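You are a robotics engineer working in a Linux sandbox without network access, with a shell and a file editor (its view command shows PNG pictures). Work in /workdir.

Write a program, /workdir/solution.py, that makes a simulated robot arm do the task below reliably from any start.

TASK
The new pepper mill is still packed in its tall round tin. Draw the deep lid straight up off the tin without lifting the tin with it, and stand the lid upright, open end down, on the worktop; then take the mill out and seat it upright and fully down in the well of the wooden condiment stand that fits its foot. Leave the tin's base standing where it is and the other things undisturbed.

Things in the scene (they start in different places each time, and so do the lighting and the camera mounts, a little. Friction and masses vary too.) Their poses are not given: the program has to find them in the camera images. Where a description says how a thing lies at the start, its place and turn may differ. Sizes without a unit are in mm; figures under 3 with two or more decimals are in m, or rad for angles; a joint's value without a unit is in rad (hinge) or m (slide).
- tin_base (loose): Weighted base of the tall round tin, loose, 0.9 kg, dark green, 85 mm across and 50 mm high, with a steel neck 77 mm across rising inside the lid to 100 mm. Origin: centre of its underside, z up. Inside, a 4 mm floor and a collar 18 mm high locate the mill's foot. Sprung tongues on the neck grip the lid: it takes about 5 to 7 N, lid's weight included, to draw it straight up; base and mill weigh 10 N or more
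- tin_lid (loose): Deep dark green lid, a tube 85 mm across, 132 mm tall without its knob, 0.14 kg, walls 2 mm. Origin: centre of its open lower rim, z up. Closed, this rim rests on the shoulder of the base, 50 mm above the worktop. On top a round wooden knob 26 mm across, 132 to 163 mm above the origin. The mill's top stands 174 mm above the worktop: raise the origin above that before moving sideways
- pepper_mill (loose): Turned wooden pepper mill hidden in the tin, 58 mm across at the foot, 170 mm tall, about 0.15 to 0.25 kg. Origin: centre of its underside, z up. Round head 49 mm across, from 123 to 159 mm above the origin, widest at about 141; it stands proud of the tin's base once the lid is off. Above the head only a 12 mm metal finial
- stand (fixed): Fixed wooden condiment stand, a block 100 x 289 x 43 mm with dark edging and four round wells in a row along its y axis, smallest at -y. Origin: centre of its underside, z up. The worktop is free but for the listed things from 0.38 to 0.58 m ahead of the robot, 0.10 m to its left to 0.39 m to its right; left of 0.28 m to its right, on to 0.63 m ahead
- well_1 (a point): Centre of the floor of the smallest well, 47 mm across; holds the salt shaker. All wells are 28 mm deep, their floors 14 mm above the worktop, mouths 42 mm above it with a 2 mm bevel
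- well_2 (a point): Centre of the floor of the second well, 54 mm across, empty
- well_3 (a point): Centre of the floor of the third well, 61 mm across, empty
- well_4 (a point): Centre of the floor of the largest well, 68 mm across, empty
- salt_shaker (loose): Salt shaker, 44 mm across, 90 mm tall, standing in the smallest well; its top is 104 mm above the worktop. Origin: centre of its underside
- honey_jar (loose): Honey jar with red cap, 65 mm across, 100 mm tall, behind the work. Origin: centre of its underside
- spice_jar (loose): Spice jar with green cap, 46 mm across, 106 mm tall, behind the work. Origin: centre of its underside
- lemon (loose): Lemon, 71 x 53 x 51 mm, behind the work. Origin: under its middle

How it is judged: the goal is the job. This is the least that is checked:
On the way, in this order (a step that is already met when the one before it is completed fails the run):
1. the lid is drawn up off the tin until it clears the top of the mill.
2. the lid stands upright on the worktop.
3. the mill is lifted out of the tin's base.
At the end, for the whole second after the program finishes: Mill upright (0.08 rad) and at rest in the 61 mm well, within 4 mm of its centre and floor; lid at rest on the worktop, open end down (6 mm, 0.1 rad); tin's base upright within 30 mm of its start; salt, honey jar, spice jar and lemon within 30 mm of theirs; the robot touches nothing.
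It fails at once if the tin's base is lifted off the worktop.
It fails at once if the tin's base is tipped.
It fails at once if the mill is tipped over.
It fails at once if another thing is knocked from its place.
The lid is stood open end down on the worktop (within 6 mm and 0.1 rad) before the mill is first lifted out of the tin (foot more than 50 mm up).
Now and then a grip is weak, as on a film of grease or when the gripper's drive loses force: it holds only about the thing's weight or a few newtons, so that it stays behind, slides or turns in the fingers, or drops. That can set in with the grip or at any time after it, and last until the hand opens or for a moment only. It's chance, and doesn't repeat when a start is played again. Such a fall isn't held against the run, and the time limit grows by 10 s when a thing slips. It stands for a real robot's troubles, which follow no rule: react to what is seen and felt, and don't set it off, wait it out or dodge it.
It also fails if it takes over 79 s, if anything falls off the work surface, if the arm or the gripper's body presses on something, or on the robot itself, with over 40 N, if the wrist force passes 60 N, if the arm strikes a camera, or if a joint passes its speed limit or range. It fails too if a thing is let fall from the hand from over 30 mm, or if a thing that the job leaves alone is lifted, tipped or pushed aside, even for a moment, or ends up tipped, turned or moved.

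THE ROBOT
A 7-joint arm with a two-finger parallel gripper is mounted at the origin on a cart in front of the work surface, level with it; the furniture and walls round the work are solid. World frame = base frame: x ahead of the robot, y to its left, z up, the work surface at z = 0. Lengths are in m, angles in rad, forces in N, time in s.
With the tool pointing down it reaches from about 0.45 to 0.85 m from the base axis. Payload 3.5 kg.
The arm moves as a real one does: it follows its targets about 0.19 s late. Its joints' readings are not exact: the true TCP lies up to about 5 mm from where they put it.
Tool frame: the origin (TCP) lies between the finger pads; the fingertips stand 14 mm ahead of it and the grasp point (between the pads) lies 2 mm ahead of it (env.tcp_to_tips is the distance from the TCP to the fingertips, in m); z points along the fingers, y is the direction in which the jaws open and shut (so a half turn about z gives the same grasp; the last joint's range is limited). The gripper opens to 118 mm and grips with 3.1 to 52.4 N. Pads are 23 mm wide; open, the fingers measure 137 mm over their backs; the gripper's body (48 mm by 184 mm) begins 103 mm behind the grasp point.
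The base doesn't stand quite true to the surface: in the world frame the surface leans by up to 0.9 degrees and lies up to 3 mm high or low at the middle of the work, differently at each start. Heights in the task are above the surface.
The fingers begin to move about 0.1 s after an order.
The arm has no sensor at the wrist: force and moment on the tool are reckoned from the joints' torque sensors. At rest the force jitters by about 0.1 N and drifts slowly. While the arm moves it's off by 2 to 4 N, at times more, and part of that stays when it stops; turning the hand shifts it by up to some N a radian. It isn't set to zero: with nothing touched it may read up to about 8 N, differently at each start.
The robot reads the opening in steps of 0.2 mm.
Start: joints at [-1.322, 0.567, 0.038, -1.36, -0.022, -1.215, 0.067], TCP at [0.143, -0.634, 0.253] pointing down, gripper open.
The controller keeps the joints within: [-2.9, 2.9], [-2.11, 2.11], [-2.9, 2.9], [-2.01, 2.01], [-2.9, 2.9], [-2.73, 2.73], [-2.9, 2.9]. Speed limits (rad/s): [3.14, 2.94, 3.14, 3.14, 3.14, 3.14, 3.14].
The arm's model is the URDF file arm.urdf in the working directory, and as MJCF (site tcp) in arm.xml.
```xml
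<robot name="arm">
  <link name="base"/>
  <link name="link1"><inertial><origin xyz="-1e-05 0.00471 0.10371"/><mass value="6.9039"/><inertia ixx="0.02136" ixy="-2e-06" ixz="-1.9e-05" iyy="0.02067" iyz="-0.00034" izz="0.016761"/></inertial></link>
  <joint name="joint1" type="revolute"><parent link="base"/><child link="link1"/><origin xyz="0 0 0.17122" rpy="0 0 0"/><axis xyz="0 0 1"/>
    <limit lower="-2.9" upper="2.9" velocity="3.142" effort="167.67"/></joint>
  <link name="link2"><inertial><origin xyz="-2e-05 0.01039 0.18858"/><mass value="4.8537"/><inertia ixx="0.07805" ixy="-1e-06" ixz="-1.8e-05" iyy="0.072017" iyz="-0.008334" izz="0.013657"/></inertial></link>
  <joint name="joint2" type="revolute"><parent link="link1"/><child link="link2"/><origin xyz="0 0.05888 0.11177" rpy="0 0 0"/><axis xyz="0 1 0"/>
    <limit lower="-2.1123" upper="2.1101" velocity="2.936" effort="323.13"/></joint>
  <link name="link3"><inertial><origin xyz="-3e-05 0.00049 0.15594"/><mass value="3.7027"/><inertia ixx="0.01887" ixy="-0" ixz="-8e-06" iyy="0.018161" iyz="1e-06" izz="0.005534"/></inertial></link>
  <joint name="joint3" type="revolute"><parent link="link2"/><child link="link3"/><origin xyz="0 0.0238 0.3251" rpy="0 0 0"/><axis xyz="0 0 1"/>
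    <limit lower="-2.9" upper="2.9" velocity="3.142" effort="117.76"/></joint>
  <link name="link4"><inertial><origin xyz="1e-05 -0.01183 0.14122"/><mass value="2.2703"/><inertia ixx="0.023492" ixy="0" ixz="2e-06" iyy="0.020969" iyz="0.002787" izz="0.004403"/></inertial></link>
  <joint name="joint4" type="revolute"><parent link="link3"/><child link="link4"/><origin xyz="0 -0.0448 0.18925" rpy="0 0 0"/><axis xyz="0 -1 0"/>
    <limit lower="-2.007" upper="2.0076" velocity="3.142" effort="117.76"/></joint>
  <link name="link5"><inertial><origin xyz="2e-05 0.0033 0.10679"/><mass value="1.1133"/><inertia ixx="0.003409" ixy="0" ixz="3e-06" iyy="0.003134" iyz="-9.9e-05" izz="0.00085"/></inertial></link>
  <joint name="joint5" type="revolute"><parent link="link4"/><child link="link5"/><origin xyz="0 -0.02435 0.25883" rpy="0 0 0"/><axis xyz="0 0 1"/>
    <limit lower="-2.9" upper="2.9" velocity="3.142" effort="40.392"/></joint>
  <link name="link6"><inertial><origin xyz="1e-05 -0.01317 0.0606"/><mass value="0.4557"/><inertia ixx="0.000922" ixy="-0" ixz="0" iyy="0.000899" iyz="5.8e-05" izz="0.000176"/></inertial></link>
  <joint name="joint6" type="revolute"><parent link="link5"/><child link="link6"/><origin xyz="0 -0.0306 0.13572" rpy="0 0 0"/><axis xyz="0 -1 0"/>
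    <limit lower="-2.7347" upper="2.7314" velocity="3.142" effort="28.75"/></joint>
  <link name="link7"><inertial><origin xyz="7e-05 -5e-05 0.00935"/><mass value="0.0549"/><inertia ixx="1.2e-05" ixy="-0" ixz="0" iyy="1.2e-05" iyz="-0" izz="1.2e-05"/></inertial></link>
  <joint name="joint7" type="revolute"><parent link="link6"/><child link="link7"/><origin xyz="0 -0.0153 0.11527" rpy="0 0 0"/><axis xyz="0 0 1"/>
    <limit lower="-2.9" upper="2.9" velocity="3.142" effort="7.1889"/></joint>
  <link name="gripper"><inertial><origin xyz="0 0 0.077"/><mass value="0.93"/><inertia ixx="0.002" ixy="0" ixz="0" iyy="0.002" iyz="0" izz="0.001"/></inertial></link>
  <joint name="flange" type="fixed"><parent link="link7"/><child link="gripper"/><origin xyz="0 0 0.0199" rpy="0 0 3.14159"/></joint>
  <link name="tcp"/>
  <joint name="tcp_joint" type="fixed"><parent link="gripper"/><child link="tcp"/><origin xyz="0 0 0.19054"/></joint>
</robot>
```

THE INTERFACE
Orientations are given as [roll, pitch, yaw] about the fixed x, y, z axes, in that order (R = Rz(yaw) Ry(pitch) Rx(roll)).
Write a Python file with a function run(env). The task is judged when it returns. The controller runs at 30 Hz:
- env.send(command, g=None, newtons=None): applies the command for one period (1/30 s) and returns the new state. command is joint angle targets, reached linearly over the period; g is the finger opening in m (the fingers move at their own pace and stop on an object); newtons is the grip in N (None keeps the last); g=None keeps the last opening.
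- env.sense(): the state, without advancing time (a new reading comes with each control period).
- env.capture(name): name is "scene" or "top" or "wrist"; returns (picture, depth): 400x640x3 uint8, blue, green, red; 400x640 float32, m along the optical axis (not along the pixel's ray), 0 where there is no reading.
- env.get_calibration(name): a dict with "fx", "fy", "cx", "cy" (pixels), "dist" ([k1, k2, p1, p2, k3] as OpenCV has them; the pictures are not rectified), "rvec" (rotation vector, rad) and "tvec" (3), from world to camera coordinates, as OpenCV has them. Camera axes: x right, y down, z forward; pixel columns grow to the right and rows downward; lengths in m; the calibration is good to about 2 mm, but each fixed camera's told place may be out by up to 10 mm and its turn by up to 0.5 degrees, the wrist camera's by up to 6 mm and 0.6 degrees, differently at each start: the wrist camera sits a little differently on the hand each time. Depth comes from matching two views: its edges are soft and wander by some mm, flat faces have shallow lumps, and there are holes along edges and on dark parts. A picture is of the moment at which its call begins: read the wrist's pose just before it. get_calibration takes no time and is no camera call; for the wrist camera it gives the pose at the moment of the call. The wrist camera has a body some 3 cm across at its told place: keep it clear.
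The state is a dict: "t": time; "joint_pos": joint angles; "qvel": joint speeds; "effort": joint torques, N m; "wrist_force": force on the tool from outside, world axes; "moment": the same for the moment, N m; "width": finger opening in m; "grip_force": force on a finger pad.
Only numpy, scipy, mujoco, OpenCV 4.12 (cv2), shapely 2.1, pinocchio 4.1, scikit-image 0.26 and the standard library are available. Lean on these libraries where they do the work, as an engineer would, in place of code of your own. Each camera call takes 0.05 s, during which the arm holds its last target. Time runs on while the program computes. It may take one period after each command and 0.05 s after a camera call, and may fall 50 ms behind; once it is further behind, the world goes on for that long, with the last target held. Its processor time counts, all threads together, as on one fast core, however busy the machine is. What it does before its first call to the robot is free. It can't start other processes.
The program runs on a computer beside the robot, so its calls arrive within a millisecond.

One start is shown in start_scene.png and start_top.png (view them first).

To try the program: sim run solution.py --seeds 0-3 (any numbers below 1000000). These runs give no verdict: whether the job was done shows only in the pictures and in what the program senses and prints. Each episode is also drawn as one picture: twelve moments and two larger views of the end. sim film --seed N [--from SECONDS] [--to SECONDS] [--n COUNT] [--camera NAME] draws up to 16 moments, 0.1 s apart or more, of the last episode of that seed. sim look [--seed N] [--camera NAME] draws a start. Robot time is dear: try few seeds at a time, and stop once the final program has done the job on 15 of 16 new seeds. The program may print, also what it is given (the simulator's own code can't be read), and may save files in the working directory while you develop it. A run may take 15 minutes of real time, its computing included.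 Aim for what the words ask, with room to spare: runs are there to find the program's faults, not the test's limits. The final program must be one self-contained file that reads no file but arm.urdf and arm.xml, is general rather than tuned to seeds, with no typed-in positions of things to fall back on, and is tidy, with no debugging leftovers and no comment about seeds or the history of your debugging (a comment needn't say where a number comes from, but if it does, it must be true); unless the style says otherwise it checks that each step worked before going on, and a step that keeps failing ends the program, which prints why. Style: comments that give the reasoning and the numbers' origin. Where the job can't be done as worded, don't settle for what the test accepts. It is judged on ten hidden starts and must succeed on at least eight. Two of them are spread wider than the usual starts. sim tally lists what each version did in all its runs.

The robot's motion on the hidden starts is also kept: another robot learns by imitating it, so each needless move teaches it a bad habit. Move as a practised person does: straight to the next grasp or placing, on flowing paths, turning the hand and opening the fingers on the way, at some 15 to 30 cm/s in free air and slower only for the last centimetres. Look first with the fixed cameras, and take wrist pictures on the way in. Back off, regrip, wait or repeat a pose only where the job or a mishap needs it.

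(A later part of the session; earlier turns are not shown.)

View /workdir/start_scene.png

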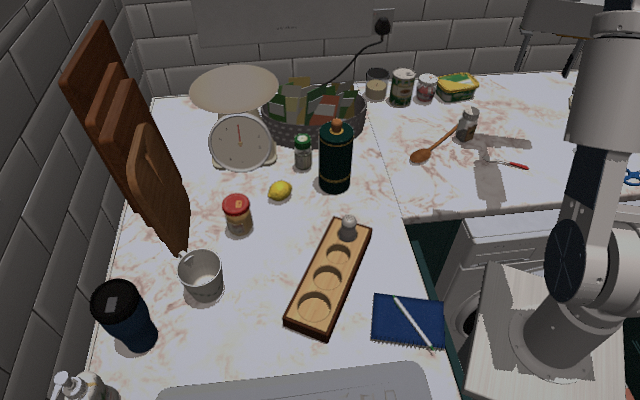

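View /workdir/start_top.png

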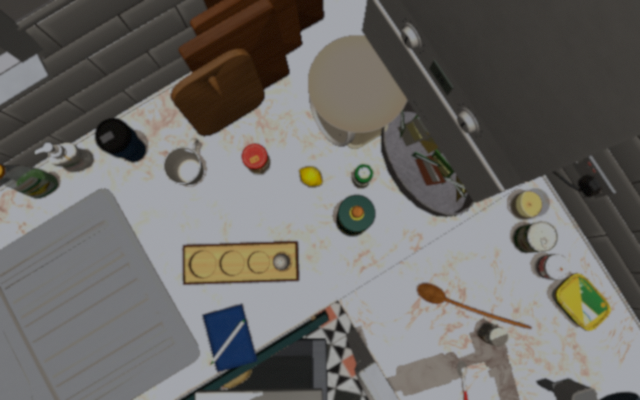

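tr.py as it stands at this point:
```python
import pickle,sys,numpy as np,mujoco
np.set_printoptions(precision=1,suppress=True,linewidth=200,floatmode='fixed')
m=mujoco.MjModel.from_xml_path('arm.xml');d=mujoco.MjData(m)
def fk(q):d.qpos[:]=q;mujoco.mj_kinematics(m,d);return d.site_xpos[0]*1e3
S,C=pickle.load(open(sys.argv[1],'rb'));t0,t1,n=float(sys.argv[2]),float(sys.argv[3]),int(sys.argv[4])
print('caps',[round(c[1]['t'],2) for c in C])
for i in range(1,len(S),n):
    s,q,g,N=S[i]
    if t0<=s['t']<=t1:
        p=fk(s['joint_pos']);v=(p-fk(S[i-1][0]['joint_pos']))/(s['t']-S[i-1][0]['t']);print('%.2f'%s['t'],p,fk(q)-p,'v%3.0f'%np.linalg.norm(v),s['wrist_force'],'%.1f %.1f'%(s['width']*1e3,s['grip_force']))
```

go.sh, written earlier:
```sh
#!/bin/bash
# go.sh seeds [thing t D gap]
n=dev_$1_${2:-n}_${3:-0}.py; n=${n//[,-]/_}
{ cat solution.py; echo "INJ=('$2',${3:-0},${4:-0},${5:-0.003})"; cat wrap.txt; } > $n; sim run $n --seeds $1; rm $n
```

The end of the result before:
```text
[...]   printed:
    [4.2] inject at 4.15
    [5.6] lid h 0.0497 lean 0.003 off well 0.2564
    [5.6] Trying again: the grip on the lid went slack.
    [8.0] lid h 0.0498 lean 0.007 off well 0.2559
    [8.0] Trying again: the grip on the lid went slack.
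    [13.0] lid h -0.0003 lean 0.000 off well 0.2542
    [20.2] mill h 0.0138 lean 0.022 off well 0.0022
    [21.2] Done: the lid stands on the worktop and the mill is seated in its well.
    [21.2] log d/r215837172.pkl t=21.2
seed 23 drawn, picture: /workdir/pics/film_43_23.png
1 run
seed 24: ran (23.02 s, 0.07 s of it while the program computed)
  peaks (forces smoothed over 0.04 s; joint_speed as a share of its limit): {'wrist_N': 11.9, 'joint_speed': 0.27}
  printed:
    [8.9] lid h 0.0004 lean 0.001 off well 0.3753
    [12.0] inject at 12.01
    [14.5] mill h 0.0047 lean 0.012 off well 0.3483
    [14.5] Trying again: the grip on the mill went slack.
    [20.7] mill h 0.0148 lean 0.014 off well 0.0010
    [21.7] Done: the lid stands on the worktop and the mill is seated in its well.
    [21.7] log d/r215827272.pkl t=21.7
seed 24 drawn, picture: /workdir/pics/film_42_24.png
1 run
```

```bash
cd /workdir; python tr.py d/r215837172.pkl 6.2 8.0 2
```

```text
caps [0.0, 0.18, 2.77, 4.38, 5.57, 5.72, 7.1, 7.98, 8.13, 10.08, 11.77, 12.65, 12.97, 14.18, 16.3, 17.98, 19.87, 20.18]
6.23 [ 477.9 -259.4  201.3] [-0.1  0.4 -0.3] v  1 [-5.5  4.1  0.7] 60.0 0.0
6.30 [ 477.9 -259.3  201.3] [-0.2  0.4 -0.4] v  1 [-5.5  4.1  0.7] 60.0 0.0
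6.37 [ 477.9 -259.3  201.2] [-0.1  0.3 -0.3] v  2 [-5.4  4.0  1.0] 60.0 0.0
6.43 [ 477.9 -259.4  201.2] [-0.0  0.2 -0.2] v  1 [-5.2  3.7  1.0] 60.0 0.0
6.50 [ 477.9 -259.4  201.2] [ 0.1  0.1 -0.1] v  1 [-5.1  3.6  0.9] 60.0 0.0
6.57 [ 477.9 -259.3  201.2] [0.1 0.0 1.6] v  1 [-5.1  3.5  1.0] 52.2 0.0
6.63 [ 477.9 -259.3  201.2] [ 1.2 -0.5  4.8] v  1 [-5.0  3.5  1.0] 38.6 0.0
6.70 [ 477.9 -259.4  201.2] [ 1.0 -0.4  4.6] v  1 [-5.1  3.9  1.2] 25.4 22.1
6.77 [ 477.9 -259.4  201.2] [ 0.9 -0.3  5.5] v  1 [-5.5  3.7  1.2] 25.4 22.0
6.83 [ 477.8 -259.3  201.5] [ 1.0 -0.2  7.8] v  8 [-5.3  3.6 -3.1] 25.4 22.0
6.90 [ 477.8 -259.3  202.7] [ 1.0 -0.1 10.8] v 23 [-5.0  2.7 -1.9] 25.7 12.3
6.97 [ 478.1 -259.4  205.5] [0.6 0.1 9.0] v 48 [-4.8  3.6 -1.5] 25.9 4.7
7.03 [ 478.4 -259.6  208.9] [0.2 0.4 8.1] v 52 [-4.7  3.4 -2.2] 25.9 4.4
7.10 [ 478.6 -259.6  212.1] [0.1 0.4 6.2] v 46 [-5.5  3.2 -0.6] 25.9 4.4
7.22 [ 478.6 -259.7  215.9] [-1.5  1.0 -4.0] v 22 [-4.6  4.3 -1.5] 25.9 4.4
7.28 [ 478.6 -259.7  216.1] [-1.1  0.4 -5.1] v  1 [-4.3  3.6 -1.7] 25.9 4.4
7.35 [ 478.6 -259.7  216.1] [-0.7  0.0 -5.3] v  2 [-4.3  3.5 -1.4] 25.9 4.4
7.42 [ 478.6 -259.7  216.1] [-0.4 -0.3 -5.6] v  2 [-4.2  3.6 -1.4] 25.9 4.4
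7.48 [ 478.7 -259.7  215.8] [-0.2 -0.3 -5.8] v  8 [-4.5  4.0 -0.6] 25.9 4.4
7.55 [ 479.5 -260.1  214.9] [-0.9  0.1 -5.1] v 20 [-5.4  4.3 -0.1] 25.9 4.4
7.62 [ 480.2 -260.4  213.8] [-1.4  0.4 -3.7] v 19 [-5.1  5.3  0.4] 25.9 4.4
7.68 [ 480.0 -260.3  212.6] [-1.1  0.4 -2.3] v 19 [-4.1  4.6  2.6] 25.9 4.4
7.75 [ 479.6 -260.1  211.7] [-0.7  0.2 -1.2] v 13 [-5.1  4.8  1.8] 25.9 4.4
7.82 [ 479.4 -260.0  211.3] [-0.5  0.1 -0.7] v  5 [-4.6  4.2  0.7] 25.9 4.4
7.88 [ 479.2 -260.0  211.0] [-0.3  0.0 -0.4] v  5 [-4.9  4.5  1.1] 33.7 0.0
7.95 [ 479.2 -260.0  211.0] [-0.2  0.0 -0.3] v  2 [-5.3  4.4  1.0] 47.3 0.0
```

```bash
cd /workdir; md5sum solution.py; sim run solution.py --seeds 1000-1015 | tee final.txt | grep -v drawn; python - <<'E'
import cv2,numpy as np,re
F=re.findall(r'picture: (\S+)',open('/workdir/final.txt').read());F.sort(key=lambda f:f[-8:])
T=[]
for f in F:
    I=cv2.imread(f);t=I[675:];t=cv2.resize(t,(1000,375));cv2.putText(t,f[-8:-4],(5,360),0,1,(0,255,255),2);T.append(t)
for k in(0,1):cv2.imwrite('/workdir/end%d.png'%k,np.vstack([np.hstack(T[i:i+2]) for i in range(8*k,8*k+8,2)]))
E
```

View /workdir/end0.png

View /workdir/end1.png

```text
0f531e7fc9e49724c3c6d718e8d9dd7f  solution.py
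seed 1000: ran (19.5 s, 0.07 s of it while the program computed)
  peaks (forces smoothed over 0.04 s; joint_speed as a share of its limit): {'wrist_N': 3.29, 'joint_speed': 0.17}
  printed:
    Done: the lid stands on the worktop and the mill is seated in its well.
seed 1001: ran (18.05 s, 0.08 s of it while the program computed)
  peaks (forces smoothed over 0.04 s; joint_speed as a share of its limit): {'wrist_N': 4.69, 'joint_speed': 0.19}
  printed:
    Done: the lid stands on the worktop and the mill is seated in its well.
seed 1002: ran (18.02 s, 0.12 s of it while the program computed)
  peaks (forces smoothed over 0.04 s; joint_speed as a share of its limit): {'wrist_N': 9.66, 'joint_speed': 0.17}
  printed:
    Done: the lid stands on the worktop and the mill is seated in its well.
seed 1003: ran (17.9 s, 0.17 s of it while the program computed)
  peaks (forces smoothed over 0.04 s; joint_speed as a share of its limit): {'wrist_N': 17.79, 'joint_speed': 0.16}
  printed:
    Done: the lid stands on the worktop and the mill is seated in its well.
seed 1004: ran (17.33 s, 0.1 s of it while the program computed)
  peaks (forces smoothed over 0.04 s; joint_speed as a share of its limit): {'wrist_N': 17.1, 'joint_speed': 0.17}
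  printed:
    Done: the lid stands on the worktop and the mill is seated in its well.
seed 1005: ran (20.24 s, 0.09 s of it while the program computed)
  peaks (forces smoothed over 0.04 s; joint_speed as a share of its limit): {'wrist_N': 6.08, 'joint_speed': 0.23}
  printed:
    Trying again: the grip on the lid went slack.
    Done: the lid stands on the worktop and the mill is seated in its well.
seed 1006: ran (19.83 s, 0.25 s of it while the program computed)
  peaks (forces smoothed over 0.04 s; joint_speed as a share of its limit): {'wrist_N': 3.28, 'joint_speed': 0.23}
  printed:
    Trying again: the lid is not where it was expected.
    Done: the lid stands on the worktop and the mill is seated in its well.
seed 1007: ran (19.87 s, 0.11 s of it while the program computed)
  peaks (forces smoothed over 0.04 s; joint_speed as a share of its limit): {'wrist_N': 3.5, 'joint_speed': 0.17}
  printed:
    Done: the lid stands on the worktop and the mill is seated in its well.
seed 1008: ran (22.51 s, 0.46 s of it while the program computed)
  peaks (forces smoothed over 0.04 s; joint_speed as a share of its limit): {'wrist_N': 4.87, 'joint_speed': 0.22}
  printed:
    Trying again: the lid slipped out of the fingers.
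    Done: the lid stands on the worktop and the mill is seated in its well.
seed 1009: ran (17.83 s, 0.13 s of it while the program computed)
  peaks (forces smoothed over 0.04 s; joint_speed as a share of its limit): {'wrist_N': 9.92, 'joint_speed': 0.16}
  printed:
    Done: the lid stands on the worktop and the mill is seated in its well.
seed 1010: ran (17.88 s, 0.12 s of it while the program computed)
  peaks (forces smoothed over 0.04 s; joint_speed as a share of its limit): {'wrist_N': 3.23, 'joint_speed': 0.17}
  printed:
    Done: the lid stands on the worktop and the mill is seated in its well.
seed 1011: ran (19.92 s, 0.09 s of it while the program computed)
  peaks (forces smoothed over 0.04 s; joint_speed as a share of its limit): {'wrist_N': 8.3, 'joint_speed': 0.19}
  printed:
    Done: the lid stands on the worktop and the mill is seated in its well.
seed 1012: ran (18.79 s, 0.09 s of it while the program computed)
  peaks (forces smoothed over 0.04 s; joint_speed as a share of its limit): {'wrist_N': 3.3, 'joint_speed': 0.16}
  printed:
    Done: the lid stands on the worktop and the mill is seated in its well.
seed 1013: ran (17.7 s, 0.07 s of it while the program computed)
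  peaks (forces smoothed over 0.04 s; joint_speed as a share of its limit): {'wrist_N': 3.39, 'joint_speed': 0.18}
  printed:
    Done: the lid stands on the worktop and the mill is seated in its well.
seed 1014: ran (22.3 s, 0.08 s of it while the program computed)
  peaks (forces smoothed over 0.04 s; joint_speed as a share of its limit): {'wrist_N': 3.09, 'joint_speed': 0.16}
  printed:
    Trying again: the grip on the mill went slack.
    Done: the lid stands on the worktop and the mill is seated in its well.
seed 1015: ran (19.52 s, 0.05 s of it while the program computed)
  peaks (forces smoothed over 0.04 s; joint_speed as a share of its limit): {'wrist_N': 5.52, 'joint_speed': 0.17}
  printed:
    Done: the lid stands on the worktop and the mill is seated in its well.
16 run
```

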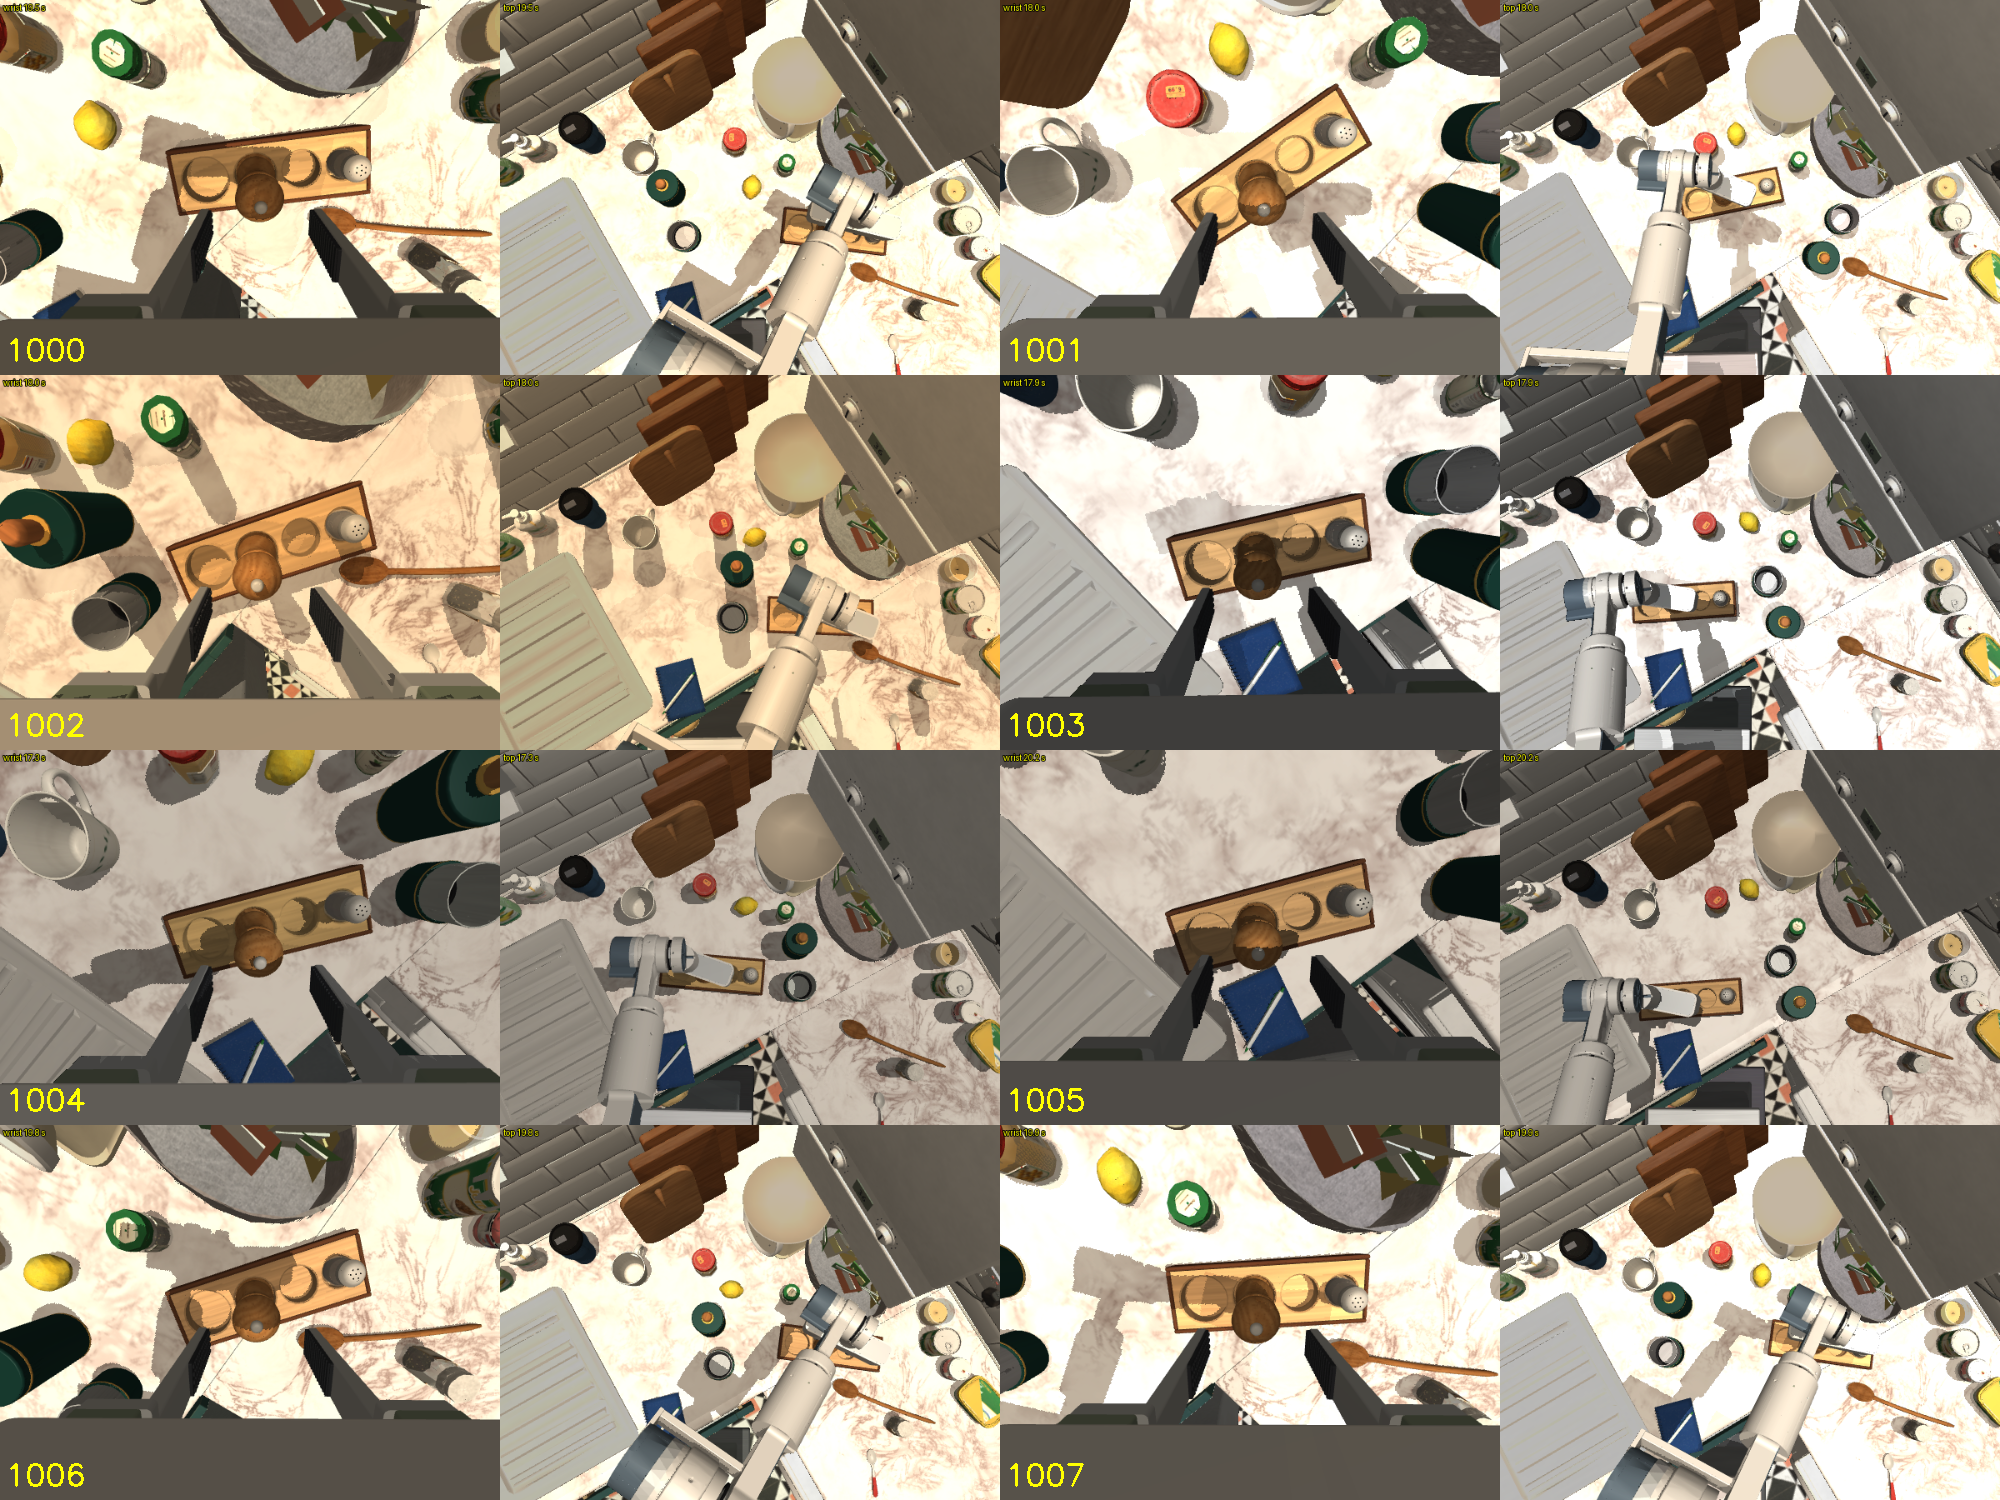

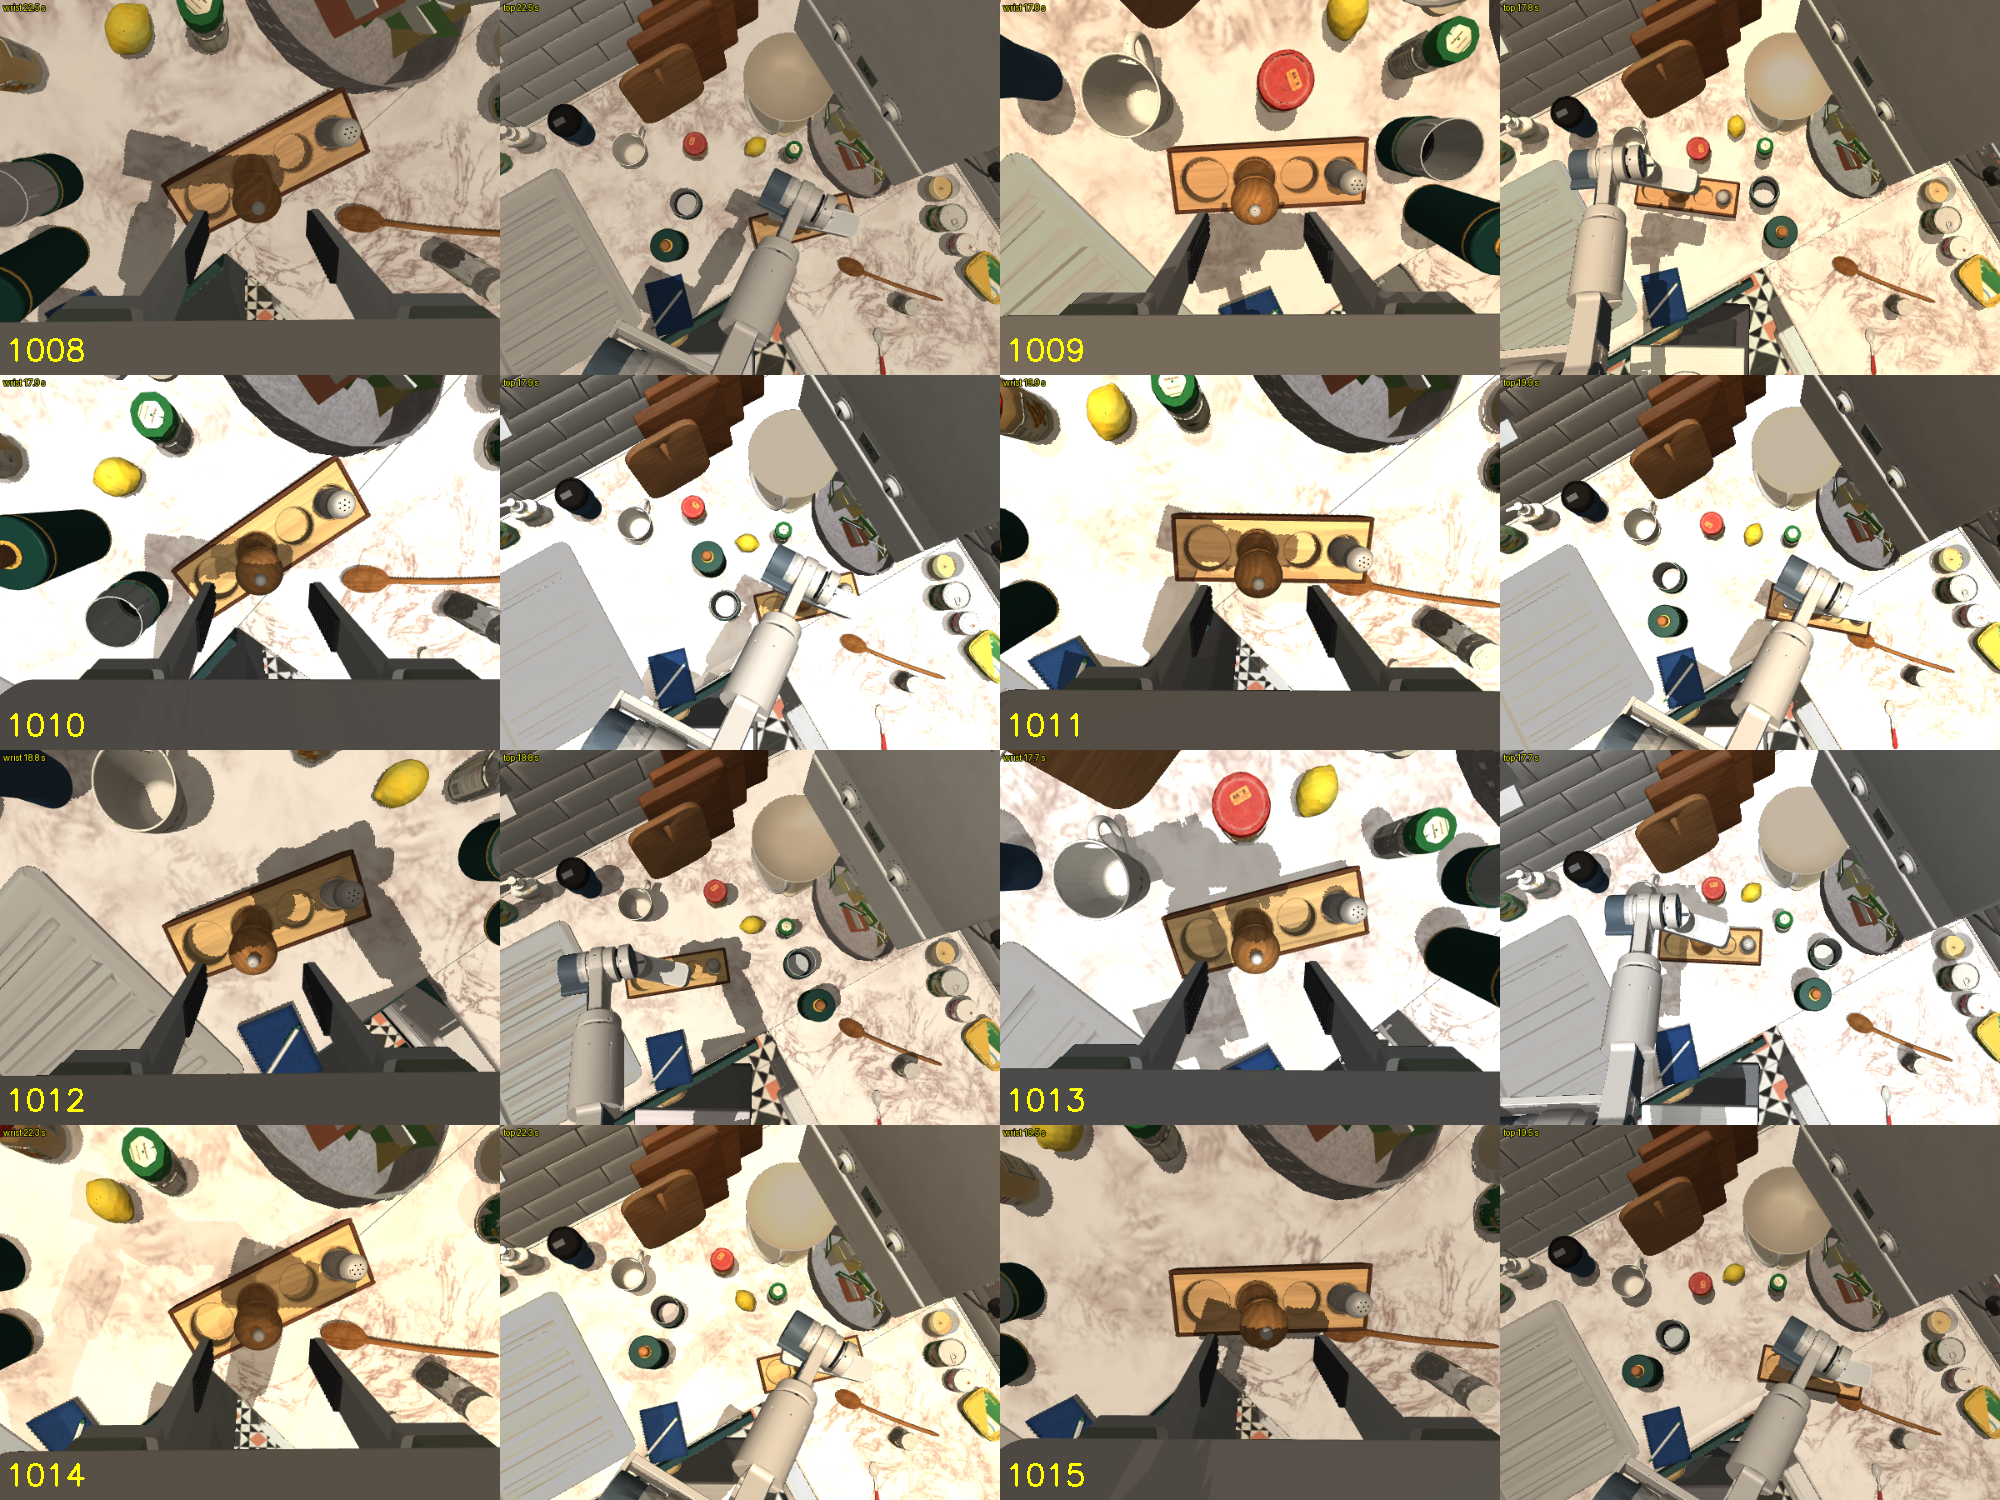

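```bash
cd /workdir; a=$(sim film --seed 1008 --from 4.4 --to 8 --n 8 | sed 's/picture: //'); b=$(sim film --seed 1006 --from 3.2 --to 6 --n 8 --camera wrist| sed 's/picture: //'); python -c "
import cv2,numpy as np
A,B=cv2.imread('$a'),cv2.imread('$b');cv2.imwrite('/tmp/chk.png',np.vstack([A,cv2.resize(B,(A.shape[1],B.shape[0]*A.shape[1]//B.shape[1]))]))"; sim tally | tail -25; mkdir -p dev; mv t*.py v*.py ex*.py core.py grab.py id*.py lib.py off.py st.py edit.py dev.py go.sh wrap.txt o1 o2 o3 o4 a.png a2.png b.png end*.png final.txt d dev/; rm -rf __pycache__; ls; md5sum solution.py
```

View /tmp/chk.png

```text
versions 1-15: 32 runs
version 16, dev_18_mill_1.7.py: 1 runs, on seeds 18; peak wrist force 4 N, highest fall 981 mm, largest shift of a thing to be left alone 0 mm
version 17, dev_17_lid_1.85.py: 1 runs, on seeds 17; peak wrist force 5 N, highest fall 144 mm, largest shift of a thing to be left alone 186 mm
version 18, dev_19_mill_2.6.py: 1 runs, on seeds 19; peak wrist force 63 N, highest fall 60 mm, largest shift of a thing to be left alone 0 mm
version 19, dev_20_mill_2.3.py: 1 runs, on seeds 20; peak wrist force 68 N, highest fall 42 mm, largest shift of a thing to be left alone 0 mm
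version 20, dev_19_mill_2.6.py: 1 runs, on seeds 19; peak wrist force 5 N, highest fall 60 mm, largest shift of a thing to be left alone 0 mm
version 21, dev_22_lid_2.5.py: 1 runs, on seeds 22; peak wrist force 12 N, highest fall 56 mm, largest shift of a thing to be left alone 0 mm
version 22, dev_21_mill_1.25.py: 1 runs, on seeds 21; peak wrist force 31 N, highest fall 26 mm, largest shift of a thing to be left alone 0 mm
version 23, dev_20_mill_2.3.py: 1 runs, on seeds 20; peak wrist force 6 N, highest fall 45 mm, largest shift of a thing to be left alone 0 mm
version 24, dev_21_mill_1.25.py: 1 runs, on seeds 21; peak wrist force 18 N, highest fall 33 mm, largest shift of a thing to be left alone 0 mm
version 25, dev_24_mill_0.6.py: 1 runs, on seeds 24; peak wrist force 12 N, highest fall 0 mm, largest shift of a thing to be left alone 0 mm
version 26, dev_23_lid_0.15.py: 1 runs, on seeds 23; peak wrist force 3 N, highest fall 0 mm, largest shift of a thing to be left alone 0 mm
version 27, solution.py as it stands: 16 runs, on seeds 1000-1015; peak wrist force 18 N, highest fall 0 mm, largest shift of a thing to be left alone 0 mm
arm.urdf
arm.xml
dev
pics
solution.py
start_scene.png
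start_top.png
0f531e7fc9e49724c3c6d718e8d9dd7f  solution.py
```

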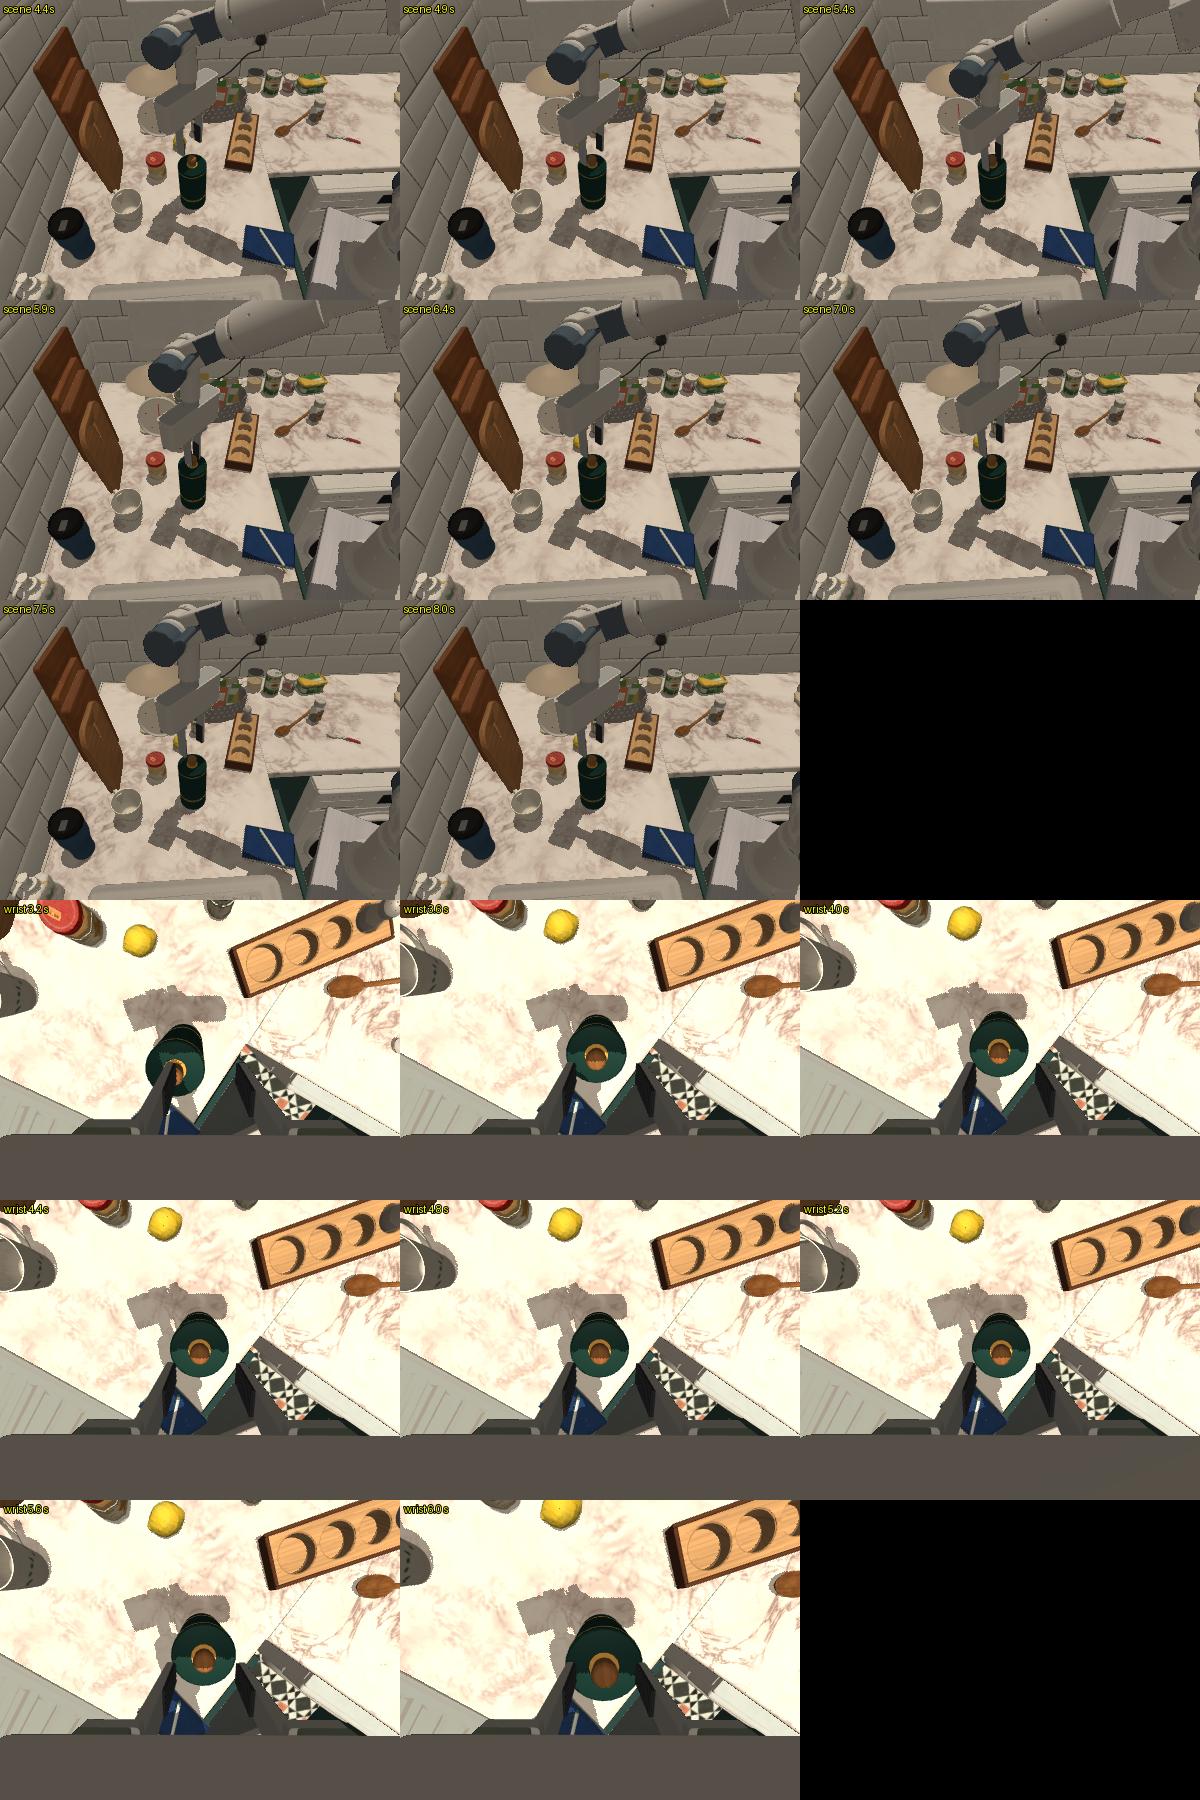

